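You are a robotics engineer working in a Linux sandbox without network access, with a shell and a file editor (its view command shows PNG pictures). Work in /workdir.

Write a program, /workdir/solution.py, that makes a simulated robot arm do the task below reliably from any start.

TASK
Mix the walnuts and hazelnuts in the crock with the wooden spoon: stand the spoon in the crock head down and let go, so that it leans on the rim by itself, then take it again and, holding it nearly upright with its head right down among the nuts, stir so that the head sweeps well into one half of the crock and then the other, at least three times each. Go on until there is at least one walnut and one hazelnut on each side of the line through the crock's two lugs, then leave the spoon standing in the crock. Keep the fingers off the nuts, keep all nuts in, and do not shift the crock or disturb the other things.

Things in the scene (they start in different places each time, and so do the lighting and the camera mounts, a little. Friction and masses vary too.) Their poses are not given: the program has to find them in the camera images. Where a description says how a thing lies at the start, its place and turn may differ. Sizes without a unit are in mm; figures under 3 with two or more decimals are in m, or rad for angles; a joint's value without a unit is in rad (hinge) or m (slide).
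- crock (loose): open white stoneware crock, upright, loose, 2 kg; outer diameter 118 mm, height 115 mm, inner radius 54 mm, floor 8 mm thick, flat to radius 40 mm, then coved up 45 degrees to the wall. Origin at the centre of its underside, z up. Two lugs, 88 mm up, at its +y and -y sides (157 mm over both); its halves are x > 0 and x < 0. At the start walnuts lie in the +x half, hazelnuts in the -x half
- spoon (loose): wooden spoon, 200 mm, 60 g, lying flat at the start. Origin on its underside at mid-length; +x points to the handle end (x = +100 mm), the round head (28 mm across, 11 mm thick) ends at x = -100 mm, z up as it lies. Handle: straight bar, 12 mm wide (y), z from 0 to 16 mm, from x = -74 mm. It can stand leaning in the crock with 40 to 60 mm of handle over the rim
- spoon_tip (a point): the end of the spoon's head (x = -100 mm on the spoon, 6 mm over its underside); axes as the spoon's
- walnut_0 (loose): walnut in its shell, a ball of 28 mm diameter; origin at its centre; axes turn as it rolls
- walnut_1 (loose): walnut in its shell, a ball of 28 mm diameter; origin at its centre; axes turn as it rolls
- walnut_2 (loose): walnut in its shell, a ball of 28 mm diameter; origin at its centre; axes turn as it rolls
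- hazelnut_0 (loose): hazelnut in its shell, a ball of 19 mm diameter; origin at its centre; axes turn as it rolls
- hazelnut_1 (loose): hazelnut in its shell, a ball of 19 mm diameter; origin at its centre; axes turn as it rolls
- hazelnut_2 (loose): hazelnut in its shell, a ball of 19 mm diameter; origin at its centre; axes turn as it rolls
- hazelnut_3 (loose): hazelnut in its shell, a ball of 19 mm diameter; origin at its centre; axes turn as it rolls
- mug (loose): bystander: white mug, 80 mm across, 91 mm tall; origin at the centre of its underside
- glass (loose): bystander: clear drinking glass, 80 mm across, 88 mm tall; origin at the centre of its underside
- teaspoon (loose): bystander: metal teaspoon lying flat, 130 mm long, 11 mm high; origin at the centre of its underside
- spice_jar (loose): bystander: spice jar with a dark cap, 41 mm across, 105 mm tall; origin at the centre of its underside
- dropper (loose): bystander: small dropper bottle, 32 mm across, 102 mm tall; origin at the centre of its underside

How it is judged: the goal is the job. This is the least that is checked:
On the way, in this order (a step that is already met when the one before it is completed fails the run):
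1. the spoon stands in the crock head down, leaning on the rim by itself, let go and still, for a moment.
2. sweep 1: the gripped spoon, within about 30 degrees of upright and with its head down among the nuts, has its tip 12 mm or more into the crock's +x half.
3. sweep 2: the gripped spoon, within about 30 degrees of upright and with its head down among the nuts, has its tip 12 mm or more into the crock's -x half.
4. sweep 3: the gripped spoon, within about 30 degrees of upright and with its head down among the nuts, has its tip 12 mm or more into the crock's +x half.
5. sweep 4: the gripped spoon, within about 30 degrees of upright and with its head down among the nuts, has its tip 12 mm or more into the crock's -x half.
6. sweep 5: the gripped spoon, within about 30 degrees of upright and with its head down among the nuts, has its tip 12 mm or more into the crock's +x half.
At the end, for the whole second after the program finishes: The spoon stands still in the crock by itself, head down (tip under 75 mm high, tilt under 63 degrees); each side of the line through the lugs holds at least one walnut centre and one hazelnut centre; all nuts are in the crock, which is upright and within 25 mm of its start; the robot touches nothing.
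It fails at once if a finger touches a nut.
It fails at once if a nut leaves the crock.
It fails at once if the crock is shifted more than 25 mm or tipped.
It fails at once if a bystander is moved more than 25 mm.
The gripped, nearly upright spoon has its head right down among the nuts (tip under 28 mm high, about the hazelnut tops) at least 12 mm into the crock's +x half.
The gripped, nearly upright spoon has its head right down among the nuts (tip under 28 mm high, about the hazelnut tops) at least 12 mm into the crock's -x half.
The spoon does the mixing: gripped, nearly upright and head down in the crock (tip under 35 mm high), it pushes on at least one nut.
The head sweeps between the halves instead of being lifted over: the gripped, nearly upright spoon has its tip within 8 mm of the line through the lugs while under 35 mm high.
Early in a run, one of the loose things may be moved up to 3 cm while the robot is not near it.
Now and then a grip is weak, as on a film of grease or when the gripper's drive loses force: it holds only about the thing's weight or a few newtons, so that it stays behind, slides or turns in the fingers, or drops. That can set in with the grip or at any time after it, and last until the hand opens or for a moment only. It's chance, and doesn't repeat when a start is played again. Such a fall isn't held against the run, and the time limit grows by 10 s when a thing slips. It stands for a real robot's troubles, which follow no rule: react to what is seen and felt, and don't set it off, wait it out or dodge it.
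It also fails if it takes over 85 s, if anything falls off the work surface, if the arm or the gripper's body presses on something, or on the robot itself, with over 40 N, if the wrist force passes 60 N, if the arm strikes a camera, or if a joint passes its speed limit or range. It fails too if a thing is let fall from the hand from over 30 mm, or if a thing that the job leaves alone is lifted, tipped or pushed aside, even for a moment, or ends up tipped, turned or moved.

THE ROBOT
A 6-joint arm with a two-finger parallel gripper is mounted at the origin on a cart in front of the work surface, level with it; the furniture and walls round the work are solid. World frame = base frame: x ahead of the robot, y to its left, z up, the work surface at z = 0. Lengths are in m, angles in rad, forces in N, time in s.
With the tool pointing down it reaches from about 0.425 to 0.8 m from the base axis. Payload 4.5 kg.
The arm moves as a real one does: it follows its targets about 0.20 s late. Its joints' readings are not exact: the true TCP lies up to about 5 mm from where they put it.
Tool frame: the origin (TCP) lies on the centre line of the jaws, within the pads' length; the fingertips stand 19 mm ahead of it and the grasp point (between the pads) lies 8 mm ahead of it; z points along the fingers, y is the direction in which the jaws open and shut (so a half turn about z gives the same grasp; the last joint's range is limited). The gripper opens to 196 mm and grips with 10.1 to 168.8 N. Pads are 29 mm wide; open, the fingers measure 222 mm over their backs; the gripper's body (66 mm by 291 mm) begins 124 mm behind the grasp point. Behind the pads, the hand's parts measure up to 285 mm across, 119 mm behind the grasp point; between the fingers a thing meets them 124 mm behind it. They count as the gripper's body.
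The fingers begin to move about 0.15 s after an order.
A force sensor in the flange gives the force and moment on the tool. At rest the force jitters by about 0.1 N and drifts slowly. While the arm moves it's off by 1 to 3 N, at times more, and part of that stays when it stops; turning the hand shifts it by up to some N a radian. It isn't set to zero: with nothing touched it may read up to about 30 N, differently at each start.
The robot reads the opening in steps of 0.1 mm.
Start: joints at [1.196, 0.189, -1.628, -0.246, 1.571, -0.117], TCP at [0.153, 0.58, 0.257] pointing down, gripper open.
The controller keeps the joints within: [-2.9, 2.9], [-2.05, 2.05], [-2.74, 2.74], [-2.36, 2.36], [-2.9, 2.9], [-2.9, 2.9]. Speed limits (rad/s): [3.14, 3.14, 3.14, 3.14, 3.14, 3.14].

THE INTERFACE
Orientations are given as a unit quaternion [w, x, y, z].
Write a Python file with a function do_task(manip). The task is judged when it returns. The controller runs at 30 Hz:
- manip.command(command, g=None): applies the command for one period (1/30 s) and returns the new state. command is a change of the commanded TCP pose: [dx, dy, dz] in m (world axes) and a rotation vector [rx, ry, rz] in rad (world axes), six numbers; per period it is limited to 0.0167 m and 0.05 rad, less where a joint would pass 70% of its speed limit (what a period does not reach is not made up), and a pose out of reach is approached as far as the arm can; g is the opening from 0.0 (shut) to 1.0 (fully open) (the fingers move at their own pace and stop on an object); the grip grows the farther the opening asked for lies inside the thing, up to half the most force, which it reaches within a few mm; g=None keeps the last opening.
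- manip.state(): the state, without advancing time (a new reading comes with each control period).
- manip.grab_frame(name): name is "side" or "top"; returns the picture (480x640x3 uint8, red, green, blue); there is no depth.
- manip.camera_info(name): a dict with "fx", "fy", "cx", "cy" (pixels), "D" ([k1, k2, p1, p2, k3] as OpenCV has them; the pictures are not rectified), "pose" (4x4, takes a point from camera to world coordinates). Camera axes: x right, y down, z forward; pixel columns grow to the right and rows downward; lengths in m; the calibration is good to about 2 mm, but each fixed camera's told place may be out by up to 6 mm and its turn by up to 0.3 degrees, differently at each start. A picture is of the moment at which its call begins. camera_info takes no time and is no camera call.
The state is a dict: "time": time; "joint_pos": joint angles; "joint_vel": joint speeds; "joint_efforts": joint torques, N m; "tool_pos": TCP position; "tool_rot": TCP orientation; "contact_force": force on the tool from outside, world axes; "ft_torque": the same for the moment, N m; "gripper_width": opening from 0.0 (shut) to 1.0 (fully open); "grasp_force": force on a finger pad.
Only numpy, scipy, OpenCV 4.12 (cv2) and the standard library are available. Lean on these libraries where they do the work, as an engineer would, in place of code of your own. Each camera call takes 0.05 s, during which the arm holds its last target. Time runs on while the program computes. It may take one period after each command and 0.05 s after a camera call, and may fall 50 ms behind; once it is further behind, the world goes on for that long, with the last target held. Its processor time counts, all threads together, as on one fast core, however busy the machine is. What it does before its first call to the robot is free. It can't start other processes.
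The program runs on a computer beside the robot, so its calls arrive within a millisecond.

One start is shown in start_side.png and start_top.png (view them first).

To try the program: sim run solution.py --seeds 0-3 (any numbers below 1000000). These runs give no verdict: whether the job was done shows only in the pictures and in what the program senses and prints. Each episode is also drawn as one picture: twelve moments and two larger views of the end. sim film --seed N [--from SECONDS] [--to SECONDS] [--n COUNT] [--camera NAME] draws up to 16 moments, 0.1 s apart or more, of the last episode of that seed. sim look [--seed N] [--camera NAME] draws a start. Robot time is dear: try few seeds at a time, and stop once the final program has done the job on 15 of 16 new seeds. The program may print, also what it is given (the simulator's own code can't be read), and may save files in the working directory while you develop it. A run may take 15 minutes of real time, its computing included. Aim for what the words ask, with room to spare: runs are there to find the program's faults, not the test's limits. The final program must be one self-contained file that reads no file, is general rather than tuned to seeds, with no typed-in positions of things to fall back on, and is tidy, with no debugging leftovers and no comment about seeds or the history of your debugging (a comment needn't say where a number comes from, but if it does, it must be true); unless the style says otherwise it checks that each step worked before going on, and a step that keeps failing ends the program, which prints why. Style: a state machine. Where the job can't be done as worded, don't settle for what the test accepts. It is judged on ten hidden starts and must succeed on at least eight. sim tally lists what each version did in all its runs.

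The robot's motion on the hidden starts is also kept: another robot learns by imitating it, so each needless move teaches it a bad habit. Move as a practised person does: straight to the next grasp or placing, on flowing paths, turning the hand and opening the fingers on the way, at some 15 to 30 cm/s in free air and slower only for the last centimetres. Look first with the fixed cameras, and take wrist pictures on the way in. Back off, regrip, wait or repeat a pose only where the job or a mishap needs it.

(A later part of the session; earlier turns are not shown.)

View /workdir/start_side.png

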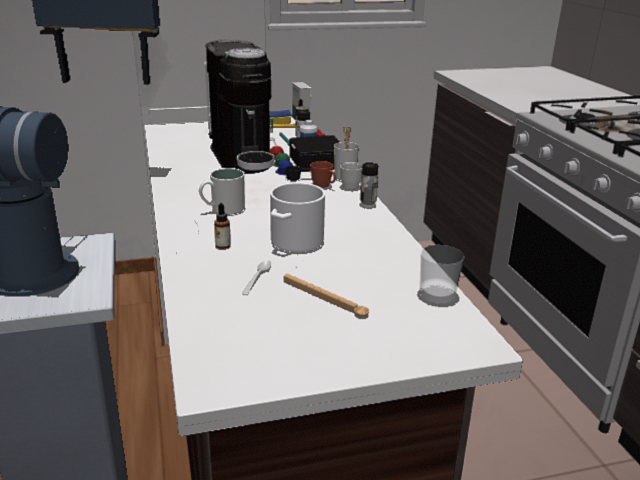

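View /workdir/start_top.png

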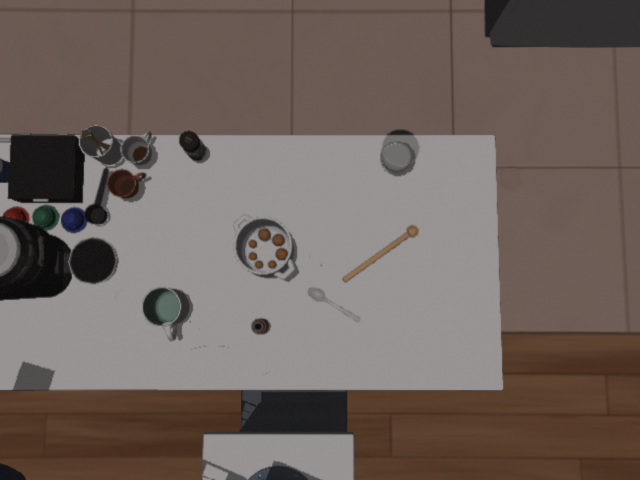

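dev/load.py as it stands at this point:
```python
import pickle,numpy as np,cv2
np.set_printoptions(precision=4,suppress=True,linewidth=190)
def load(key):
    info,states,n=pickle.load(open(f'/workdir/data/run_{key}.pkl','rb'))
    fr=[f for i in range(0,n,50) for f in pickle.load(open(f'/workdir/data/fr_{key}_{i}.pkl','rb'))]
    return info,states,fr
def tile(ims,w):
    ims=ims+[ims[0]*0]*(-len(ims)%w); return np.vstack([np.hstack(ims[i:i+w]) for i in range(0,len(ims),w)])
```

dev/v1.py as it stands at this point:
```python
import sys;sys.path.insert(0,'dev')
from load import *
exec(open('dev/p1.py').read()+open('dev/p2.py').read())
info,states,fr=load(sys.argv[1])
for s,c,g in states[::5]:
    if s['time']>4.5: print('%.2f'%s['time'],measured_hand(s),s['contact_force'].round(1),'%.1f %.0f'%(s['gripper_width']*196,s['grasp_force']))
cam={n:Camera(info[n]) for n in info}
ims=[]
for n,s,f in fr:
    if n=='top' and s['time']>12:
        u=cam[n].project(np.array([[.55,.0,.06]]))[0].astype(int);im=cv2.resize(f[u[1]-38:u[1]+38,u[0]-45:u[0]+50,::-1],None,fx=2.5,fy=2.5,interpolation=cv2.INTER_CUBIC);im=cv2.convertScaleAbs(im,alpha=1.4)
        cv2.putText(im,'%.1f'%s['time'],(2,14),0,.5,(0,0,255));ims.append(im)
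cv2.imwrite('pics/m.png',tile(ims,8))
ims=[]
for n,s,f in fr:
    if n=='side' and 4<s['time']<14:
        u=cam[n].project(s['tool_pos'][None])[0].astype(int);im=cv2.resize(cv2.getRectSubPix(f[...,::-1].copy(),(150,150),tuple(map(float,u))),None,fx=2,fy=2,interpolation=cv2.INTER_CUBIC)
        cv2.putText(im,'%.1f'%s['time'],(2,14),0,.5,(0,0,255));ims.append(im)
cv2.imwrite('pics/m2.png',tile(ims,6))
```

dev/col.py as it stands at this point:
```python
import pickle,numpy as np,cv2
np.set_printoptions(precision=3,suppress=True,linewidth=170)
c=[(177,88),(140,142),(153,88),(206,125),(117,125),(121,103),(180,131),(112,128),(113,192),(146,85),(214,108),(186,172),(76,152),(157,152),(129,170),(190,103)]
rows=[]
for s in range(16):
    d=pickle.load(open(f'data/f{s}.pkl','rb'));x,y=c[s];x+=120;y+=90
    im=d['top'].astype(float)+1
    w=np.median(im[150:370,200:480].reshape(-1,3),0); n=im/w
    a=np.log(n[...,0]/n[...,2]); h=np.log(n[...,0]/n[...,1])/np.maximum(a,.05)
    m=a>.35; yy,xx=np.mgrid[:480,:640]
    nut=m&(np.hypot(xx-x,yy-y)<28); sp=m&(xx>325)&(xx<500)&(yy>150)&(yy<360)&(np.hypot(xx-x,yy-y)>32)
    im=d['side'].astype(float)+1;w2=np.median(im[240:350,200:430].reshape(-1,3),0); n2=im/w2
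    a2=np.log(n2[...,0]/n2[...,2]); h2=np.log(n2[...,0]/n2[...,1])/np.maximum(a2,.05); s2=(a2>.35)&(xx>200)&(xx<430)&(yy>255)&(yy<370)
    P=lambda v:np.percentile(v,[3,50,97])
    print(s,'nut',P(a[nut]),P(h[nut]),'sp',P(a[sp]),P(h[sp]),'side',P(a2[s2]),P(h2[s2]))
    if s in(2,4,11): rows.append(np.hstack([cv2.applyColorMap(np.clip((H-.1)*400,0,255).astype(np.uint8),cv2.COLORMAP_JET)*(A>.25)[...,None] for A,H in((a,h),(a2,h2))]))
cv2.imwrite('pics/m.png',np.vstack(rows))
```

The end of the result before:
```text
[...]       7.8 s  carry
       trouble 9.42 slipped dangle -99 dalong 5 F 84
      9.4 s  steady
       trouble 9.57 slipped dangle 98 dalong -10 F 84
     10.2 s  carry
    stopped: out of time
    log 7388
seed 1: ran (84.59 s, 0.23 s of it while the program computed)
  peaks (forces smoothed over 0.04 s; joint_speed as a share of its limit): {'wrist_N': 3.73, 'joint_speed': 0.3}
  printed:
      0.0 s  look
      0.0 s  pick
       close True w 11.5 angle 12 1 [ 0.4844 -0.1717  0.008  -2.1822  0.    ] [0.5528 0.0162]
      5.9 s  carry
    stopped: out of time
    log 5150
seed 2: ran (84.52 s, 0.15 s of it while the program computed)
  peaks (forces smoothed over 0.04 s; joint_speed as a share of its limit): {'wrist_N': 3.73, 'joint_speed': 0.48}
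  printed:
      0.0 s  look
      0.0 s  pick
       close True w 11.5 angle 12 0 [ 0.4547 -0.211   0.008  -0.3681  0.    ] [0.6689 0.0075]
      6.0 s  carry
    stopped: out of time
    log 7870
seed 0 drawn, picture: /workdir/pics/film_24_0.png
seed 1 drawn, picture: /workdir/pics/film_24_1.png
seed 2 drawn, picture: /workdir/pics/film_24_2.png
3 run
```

```bash
cd /workdir; cat > dev/v3.py <<'E'
import sys;sys.path.insert(0,'dev')
from load import *
exec(open('solution.py').read())
key,t0,t1=sys.argv[1],float(sys.argv[2]),float(sys.argv[3]);which=sys.argv[4] if len(sys.argv)>4 else 'top side'
info,states,fr=load(key);L=pickle.load(open(f'data/dbg_{key}.pkl','rb'));T=np.array([l[0] for l in L])
cam={n:Camera(info[n]) for n in info};ims=[]
for n,s,f in fr:
    t=s['time']
    if not(t0<=t<=t1 and n in which): continue
    l=L[np.abs(T-t).argmin()];c=cam[n];c.place=l[6][n];h=measured_hand(s);f=cv2.remap(f,*c.maps,cv2.INTER_LINEAR)
    sp=Grip(*l[1]).spoon(h) if l[1] and s['grasp_force']>1 else l[2]
    Z=2;cen=c.project(spoon_point(sp,.11)[None])[0];o=cen-65
    im=cv2.warpAffine(f[...,::-1],np.array([[Z,0,-o[0]*Z],[0,Z,-o[1]*Z]],float),(260,260),flags=cv2.INTER_CUBIC);im=(255*(im/255.)**.7).astype(np.uint8)
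    u=(c.project(spoon_point(sp,np.array([[0],[.2]])))-o)*Z;cv2.line(im,tuple(np.int32(u[0]*16)),tuple(np.int32(u[1]*16)),(0,0,255),1,cv2.LINE_AA,4)
    for part in robot_parts(s)[:3]: cv2.polylines(im,[np.int32(16*cv2.convexHull(((c.project(part)-o)*Z).astype(np.float32)))],True,(0,255,0),1,cv2.LINE_AA,4)
    cv2.putText(im,'%.2f'%t,(2,14),0,.5,(0,0,255));ims.append(im)
    print('%.2f'%t,n,h,sp,(c.place-info[n]['pose'][:3,3])*1e3,s['contact_force'].round(1),'%.0f'%s['grasp_force'])
ims=ims[::max(1,-(-len(ims)//42))]
cv2.imwrite('pics/m.png',tile(ims,7))
E
python3 dev/v3.py 7388 2 10.5
```

View /workdir/pics/m.png

```text
2.22 top [0.4685 0.1832 0.242  0.6592 0.1184] [ 0.427  -0.1984  0.008   0.1767  0.    ] [0. 0. 0.] [ 6.4  1.2 -9.3] 0
2.53 side [0.5083 0.1043 0.2406 0.5437 0.1397] [ 0.4274 -0.1984  0.008   0.1767  0.    ] [0. 0. 0.] [ 5.8  1.1 -9.4] 0
2.72 top [0.5263 0.059  0.2397 0.4802 0.1513] [ 0.4274 -0.1984  0.008   0.1767  0.    ] [-5.051   3.6497 -0.1919] [  8.3   5.1 -11.4] 0
2.90 side [0.5424 0.0119 0.2377 0.4164 0.163 ] [ 0.4274 -0.1984  0.008   0.1767  0.    ] [-1.381   0.9762  3.9087] [ 8.7  1.6 -9.2] 0
3.08 top [ 0.5579 -0.0364  0.2325  0.3513  0.1747] [ 0.4218 -0.1946  0.008   0.1767  0.    ] [-4.1649  3.5361 -0.0288] [ 9.3  3.3 -8.5] 0
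3.27 side [ 0.5718 -0.0834  0.2211  0.2878  0.1878] [ 0.4218 -0.1946  0.008   0.1767  0.    ] [-1.244   0.9538  4.0365] [ 9.3  0.5 -8. ] 0
3.45 top [ 0.5831 -0.1251  0.1994  0.2303  0.1981] [ 0.4218 -0.1946  0.008   0.1767  0.    ] [-3.1373  3.5445  0.1907] [ 8.8 -1.1 -6.6] 0
3.63 side [ 0.5906 -0.1528  0.1639  0.1921  0.2043] [ 0.4218 -0.1946  0.008   0.1767  0.    ] [-1.2102  1.0662  4.5431] [  8.8  -3.  -10.3] 0
3.82 top [ 0.5927 -0.1623  0.1245  0.1794  0.2079] [ 0.4218 -0.1946  0.008   0.1767  0.    ] [-2.1531  3.4299  0.4059] [ 11.   -2.3 -10.1] 0
4.00 side [ 0.593  -0.164   0.0944  0.1771  0.2083] [ 0.4218 -0.1946  0.008   0.1767  0.    ] [-0.2705  1.3993  6.7262] [  8.6  -1.2 -10.2] 0
4.18 top [ 0.5932 -0.1642  0.0723  0.1768  0.208 ] [ 0.4218 -0.1946  0.008   0.1767  0.    ] [-1.6344  3.4352  0.5086] [  9.8  -2.8 -10. ] 0
4.37 side [ 0.5931 -0.1643  0.0555  0.1765  0.2086] [ 0.4218 -0.1946  0.008   0.1767  0.    ] [0.8603 1.3374 7.769 ] [  8.8  -1.7 -10.8] 0
4.55 top [ 0.5931 -0.1643  0.0433  0.1762  0.2088] [ 0.4218 -0.1946  0.008   0.1767  0.    ] [-1.2362  3.3037  0.596 ] [ 10.1  -1.2 -10.3] 0
4.73 side [ 0.5931 -0.1643  0.0339  0.1761  0.2089] [ 0.4218 -0.1946  0.008   0.1767  0.    ] [0.8364 0.814  6.3382] [ 9.8 -2.3 -9.4] 0
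4.95 top [ 0.596  -0.1688  0.03    0.1735  0.2042] [ 0.4218 -0.1946  0.008   0.1767  0.    ] [-0.9682  3.1693  0.6582] [ 4.6 -6.5 14.2] 13
5.17 side [ 0.594  -0.1659  0.033   0.1746  0.2084] [ 0.4218 -0.1946  0.008   0.1767  0.    ] [0.7807 0.6413 5.818 ] [  8.8  -2.9 -14.2] 0
5.38 top [ 0.5938 -0.166   0.0599  0.1749  0.2098] [ 0.4218 -0.1946  0.008   0.1767  0.    ] [-1.0994  3.168   0.6325] [  9.2  -1.3 -12.4] 0
5.60 side [ 0.5947 -0.1663  0.0908  0.1747  0.2072] [ 0.4218 -0.1946  0.008   0.1767  0.    ] [0.9652 1.2299 7.8723] [ 9.2 -1.7 -9.4] 0
5.78 top [ 0.5944 -0.1663  0.0986  0.1748  0.2072] [ 0.424  -0.2047  0.008   0.1767  0.    ] [-1.2258  3.1666  0.6068] [  9.7  -2.1 -10.3] 0
5.97 side [ 0.5946 -0.1677  0.0995  0.1752  0.2068] [ 0.4289 -0.204   0.008   0.1767  0.    ] [1.0548 1.5175 8.8959] [ 9.8 -1.4 -8.8] 0
6.15 top [ 0.5964 -0.1721  0.0898  0.1758  0.2062] [ 0.4255 -0.2032  0.008   0.1767  0.    ] [-1.3514  3.2948  0.5696] [ 9.3 -1.8 -8.2] 0
6.33 side [ 0.5974 -0.1733  0.0707  0.1764  0.209 ] [ 0.4313 -0.2026  0.008   0.1821  0.    ] [0.9407 1.6055 9.0234] [ 8.9 -2.2 -9.2] 0
6.52 top [ 0.5982 -0.1734  0.0549  0.1769  0.2094] [ 0.4298 -0.2026  0.008   0.1821  0.    ] [-1.2197  3.2963  0.5959] [  8.5  -2.7 -10.5] 0
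6.70 side [ 0.5997 -0.1722  0.0432  0.1795  0.2091] [ 0.4298 -0.2026  0.008   0.1821  0.    ] [0.8294 0.8183 6.7589] [10.5 -1.7 -9.6] 0
6.88 top [ 0.601  -0.1713  0.034   0.1815  0.2089] [ 0.4251 -0.2068  0.008   0.1712  0.    ] [-1.0854  3.2977  0.6224] [10.  -1.5 -9.2] 0
7.07 side [ 0.6007 -0.1712  0.0256  0.1815  0.209 ] [ 0.4251 -0.2068  0.008   0.1712  0.    ] [0.7303 0.5098 5.8496] [ 9.5 -1.4 -9.7] 0
7.25 top [ 0.5989 -0.1734  0.0191  0.1772  0.2092] [ 0.4251 -0.2068  0.008   0.1712  0.    ] [-0.8132  3.3005  0.675 ] [  9.8  -1.3 -11.2] 0
7.47 side [ 0.5971 -0.1764  0.017   0.1718  0.209 ] [ 0.4251 -0.2068  0.008   0.1712  0.    ] [0.9732 0.366  5.723 ] [  9.8  -1.9 -10.5] 0
7.68 top [ 0.5967 -0.177   0.0167  0.1711  0.2089] [ 0.4251 -0.2068  0.008   0.1712  0.    ] [-0.8132  3.3004  0.675 ] [ 10.1  -1.8 -10.3] 0
7.90 side [ 0.5967 -0.1772  0.0168  0.1712  0.2087] [ 0.425  -0.2069  0.0078  0.1712  0.0007] [1.0874 0.2716 5.595 ] [ 9.5 -0.9 -6.8] 84
8.12 top [ 0.5962 -0.1771  0.0172  0.1712  0.2098] [ 0.4245 -0.2068  0.0085  0.1712 -0.0004] [-0.8132  3.3004  0.675 ] [ 10.   -1.4 -12.9] 84
8.33 side [ 0.5956 -0.1768  0.0374  0.1715  0.1953] [ 0.4241 -0.2066  0.0261  0.1715  0.0142] [0.9597 0.3203 5.5939] [ 10.7  -3.5 -13.7] 84
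8.55 top [ 0.5946 -0.1772  0.0852  0.1712  0.1248] [ 0.4243 -0.2067  0.0616  0.1712  0.0847] [-1.3255  3.295   0.5791] [ 11.1  -2.1 -14.2] 84
8.77 side [ 0.5906 -0.1785  0.1438  0.1673 -0.0079] [ 0.4247 -0.2066  0.0976  0.1673  0.2173] [0.9166 0.6032 6.58  ] [ 12.8  -1.3 -11.9] 84
8.98 top [ 0.5884 -0.1827  0.2009  0.121  -0.1749] [ 0.4314 -0.2018  0.1274  0.121   0.3844] [-1.7941  2.718   0.5815] [ 8.9 -2.9 -7.1] 84
9.20 side [ 0.596  -0.1894  0.2433 -0.0102 -0.3256] [ 0.4506 -0.1879  0.1468 -0.0102  0.5351] [0.4779 0.4945 5.3062] [ 9.4 -5.3 -7.1] 84
9.42 top [ 0.6077 -0.1945  0.2701 -0.1876 -0.4413] [ 0.4767 -0.1697  0.1575 -0.1876  0.6508] [-2.8858  2.3883  0.4857] [ 8.8 -6.3 -4.3] 84
9.57 side [ 0.6158 -0.1955  0.2833 -0.3206 -0.5082] [ 0.5183 -0.1631  0.4304 -0.3206 -1.0102] [0.4779 0.4945 5.3062] [ 9.  -7.3 -4.4] 84
9.72 top [ 0.6222 -0.1944  0.2917 -0.4416 -0.5596] [ 0.5159 -0.1442  0.1697 -0.4416  0.7516] [-4.0661  2.5976  0.3136] [ 7.7 -7.3 -4.9] 84
9.87 side [ 0.6263 -0.1927  0.2966 -0.5235 -0.5927] [ 0.528  -0.1359  0.1708 -0.5235  0.7846] [1.7902 0.0661 4.9189] [ 8.1 -7.1 -4.2] 84
10.02 top [ 0.6278 -0.1919  0.2983 -0.5551 -0.6052] [ 0.5327 -0.1329  0.1711 -0.5551  0.7972] [-4.7064  3.0251  0.1956] [ 7.5 -7.6 -4.2] 84
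10.17 side [ 0.6282 -0.1916  0.2982 -0.5632 -0.608 ] [ 0.5338 -0.1321  0.1707 -0.5632  0.7999] [ 2.2558 -0.1203  4.549 ] [ 7.8 -7.6 -3.8] 84
10.38 top [ 0.6284 -0.1914  0.2981 -0.5674 -0.6092] [ 0.5344 -0.1315  0.1704 -0.5674  0.8011] [-5.0282  3.0235  0.1515] [ 7.6 -8.8 -3.8] 84
```

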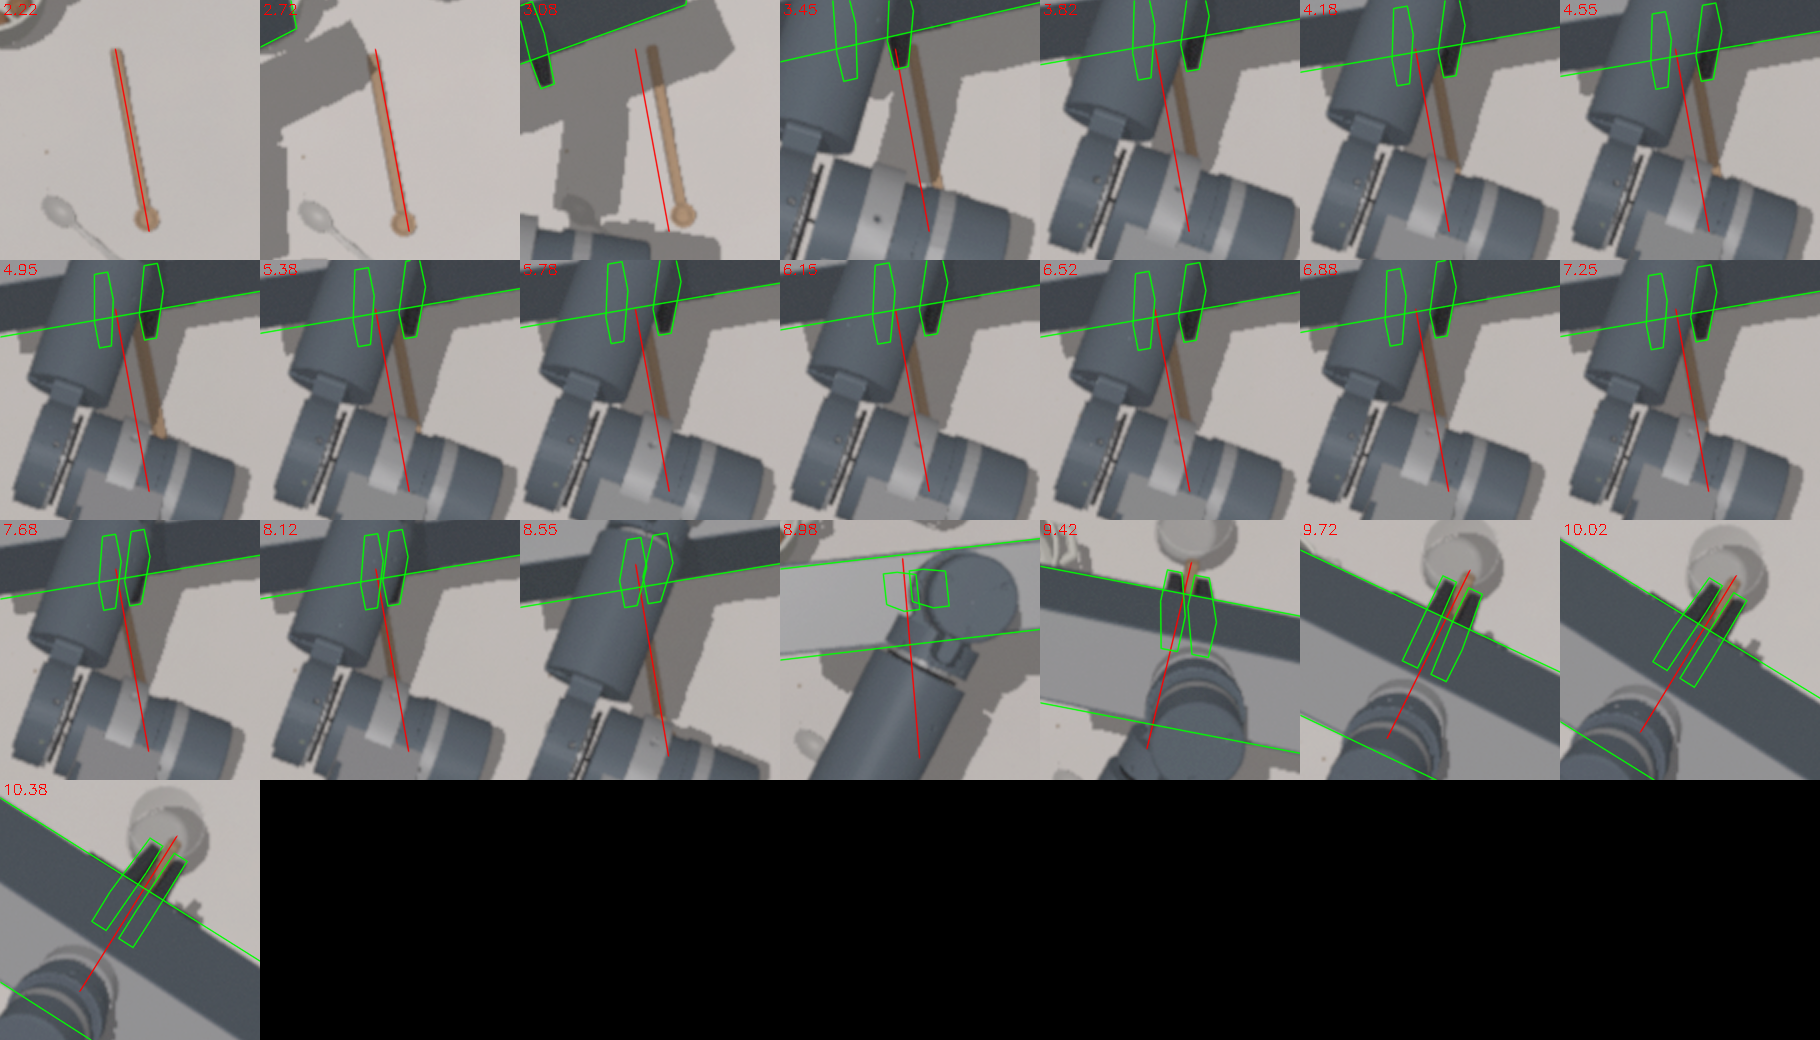

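```bash
cd /workdir; cat > dev/v4.py <<'E'
import sys;sys.path.insert(0,'dev')
from load import *
exec(open('solution.py').read())
P=lambda v:np.percentile(v,[10,50,90]).round(3)
for s in range(16):
    d=pickle.load(open(f'data/f{s}.pkl','rb'));top=Picture(Camera(d['top_info']),d['top'],d['state']);side=Picture(Camera(d['side_info']),d['side'],d['state'])
    c=find_crock(top);sp,sc=find_lying(top);o=[]
    for p in(top,side):
        u=p.camera.project(spoon_point(sp,np.array([[0],[.2]]))).astype(int);m=np.zeros((480,640),np.uint8);cv2.line(m,tuple(u[0]),tuple(u[1]),1,24)
        m=cv2.erode(((p.brown>.6)&(m>0)).astype(np.uint8),np.ones((3,3)))>0
        o+=[P(((p.red-p.green)/(p.red+.02))[m]),P(((p.red-p.blue)/(p.red+.02))[m])]
    m=cv2.erode(((top.brown>.6)&(top.mask([ring(c,.054,.115)])>0)).astype(np.uint8),np.ones((3,3)))>0;p=top
    print(s,'%.2f'%sc,*o,'nuts',P(((p.red-p.green)/(p.red+.02))[m]),P(((p.red-p.blue)/(p.red+.02))[m]))
info,states,fr=load('7388');cam={n:Camera(info[n]) for n in info};ims=[]
for n,s,f in fr:
    p=Picture(cam[n],f,s)
    if 3<s['time']<3.7 or 8.7<s['time']<9.6:
        u=tuple(map(float,cam[n].project(s['tool_pos'][None]*[1,1,.5])[0]));r=(p.red-p.green)/(p.red+.02)
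        ims.append(np.vstack([cv2.getRectSubPix(f[...,::-1].copy(),(200,200),u),cv2.applyColorMap(np.clip(cv2.getRectSubPix(r,(200,200),u)*640,0,255).astype(np.uint8),2),cv2.cvtColor((cv2.getRectSubPix(p.spoon_evidence,(200,200),u)*127+128).astype(np.uint8),8)]))
cv2.imwrite('pics/m.png',np.hstack(ims))
E
python3 dev/v4.py
```

View /workdir/pics/m.png

```text
0 0.60 [0.189 0.195 0.202] [0.376 0.382 0.389] [0.195 0.207 0.216] [0.381 0.398 0.413] nuts [0.28  0.291 0.3  ] [0.496 0.513 0.526]
1 0.95 [0.163 0.17  0.175] [0.388 0.397 0.405] [0.182 0.188 0.196] [0.411 0.418 0.431] nuts [0.298 0.31  0.323] [0.499 0.525 0.543]
2 0.93 [0.173 0.179 0.184] [0.39  0.398 0.405] [0.178 0.186 0.195] [0.397 0.406 0.421] nuts [0.257 0.28  0.292] [0.48  0.517 0.538]
3 0.91 [0.158 0.164 0.169] [0.366 0.374 0.381] [0.169 0.178 0.186] [0.377 0.39  0.401] nuts [0.262 0.273 0.285] [0.487 0.505 0.521]
4 0.85 [0.117 0.153 0.192] [0.363 0.387 0.412] [0.13  0.166 0.192] [0.252 0.333 0.393] nuts [0.293 0.307 0.316] [0.529 0.543 0.553]
5 1.00 [0.064 0.119 0.178] [0.341 0.378 0.416] [0.177 0.2   0.21 ] [0.413 0.428 0.442] nuts [0.301 0.312 0.319] [0.557 0.571 0.581]
6 0.80 [0.077 0.101 0.149] [0.286 0.302 0.326] [0.181 0.187 0.193] [0.397 0.403 0.415] nuts [0.205 0.222 0.236] [0.372 0.402 0.426]
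7 0.80 [0.18  0.188 0.195] [0.407 0.417 0.425] [0.178 0.192 0.202] [0.384 0.416 0.43 ] nuts [0.289 0.301 0.31 ] [0.518 0.537 0.551]
8 0.93 [0.061 0.123 0.211] [0.362 0.401 0.452] [0.157 0.196 0.217] [0.323 0.378 0.397] nuts [0.32  0.331 0.34 ] [0.567 0.585 0.595]
9 0.80 [0.152 0.186 0.209] [0.387 0.406 0.423] [0.164 0.186 0.209] [0.279 0.37  0.388] nuts [0.282 0.295 0.304] [0.523 0.546 0.56 ]
10 0.88 [0.161 0.173 0.18 ] [0.345 0.376 0.389] [0.135 0.147 0.166] [0.281 0.304 0.35 ] nuts [0.24  0.254 0.268] [0.389 0.421 0.447]
11 0.83 [0.183 0.189 0.194] [0.391 0.402 0.407] [0.142 0.155 0.175] [0.282 0.304 0.356] nuts [0.252 0.271 0.287] [0.472 0.502 0.534]
12 0.85 [0.166 0.173 0.179] [0.377 0.386 0.392] [0.18  0.191 0.199] [0.387 0.4   0.415] nuts [0.28  0.292 0.3  ] [0.513 0.527 0.539]
13 0.80 [0.153 0.159 0.166] [0.344 0.356 0.362] [0.186 0.193 0.201] [0.417 0.425 0.441] nuts [0.207 0.226 0.241] [0.341 0.379 0.404]
14 0.91 [0.153 0.16  0.165] [0.374 0.381 0.388] [0.162 0.17  0.179] [0.383 0.395 0.411] nuts [0.261 0.277 0.29 ] [0.472 0.508 0.527]
15 0.72 [0.137 0.148 0.154] [0.325 0.337 0.346] [0.168 0.176 0.185] [0.391 0.401 0.414] nuts [0.23  0.247 0.265] [0.382 0.412 0.445]
```

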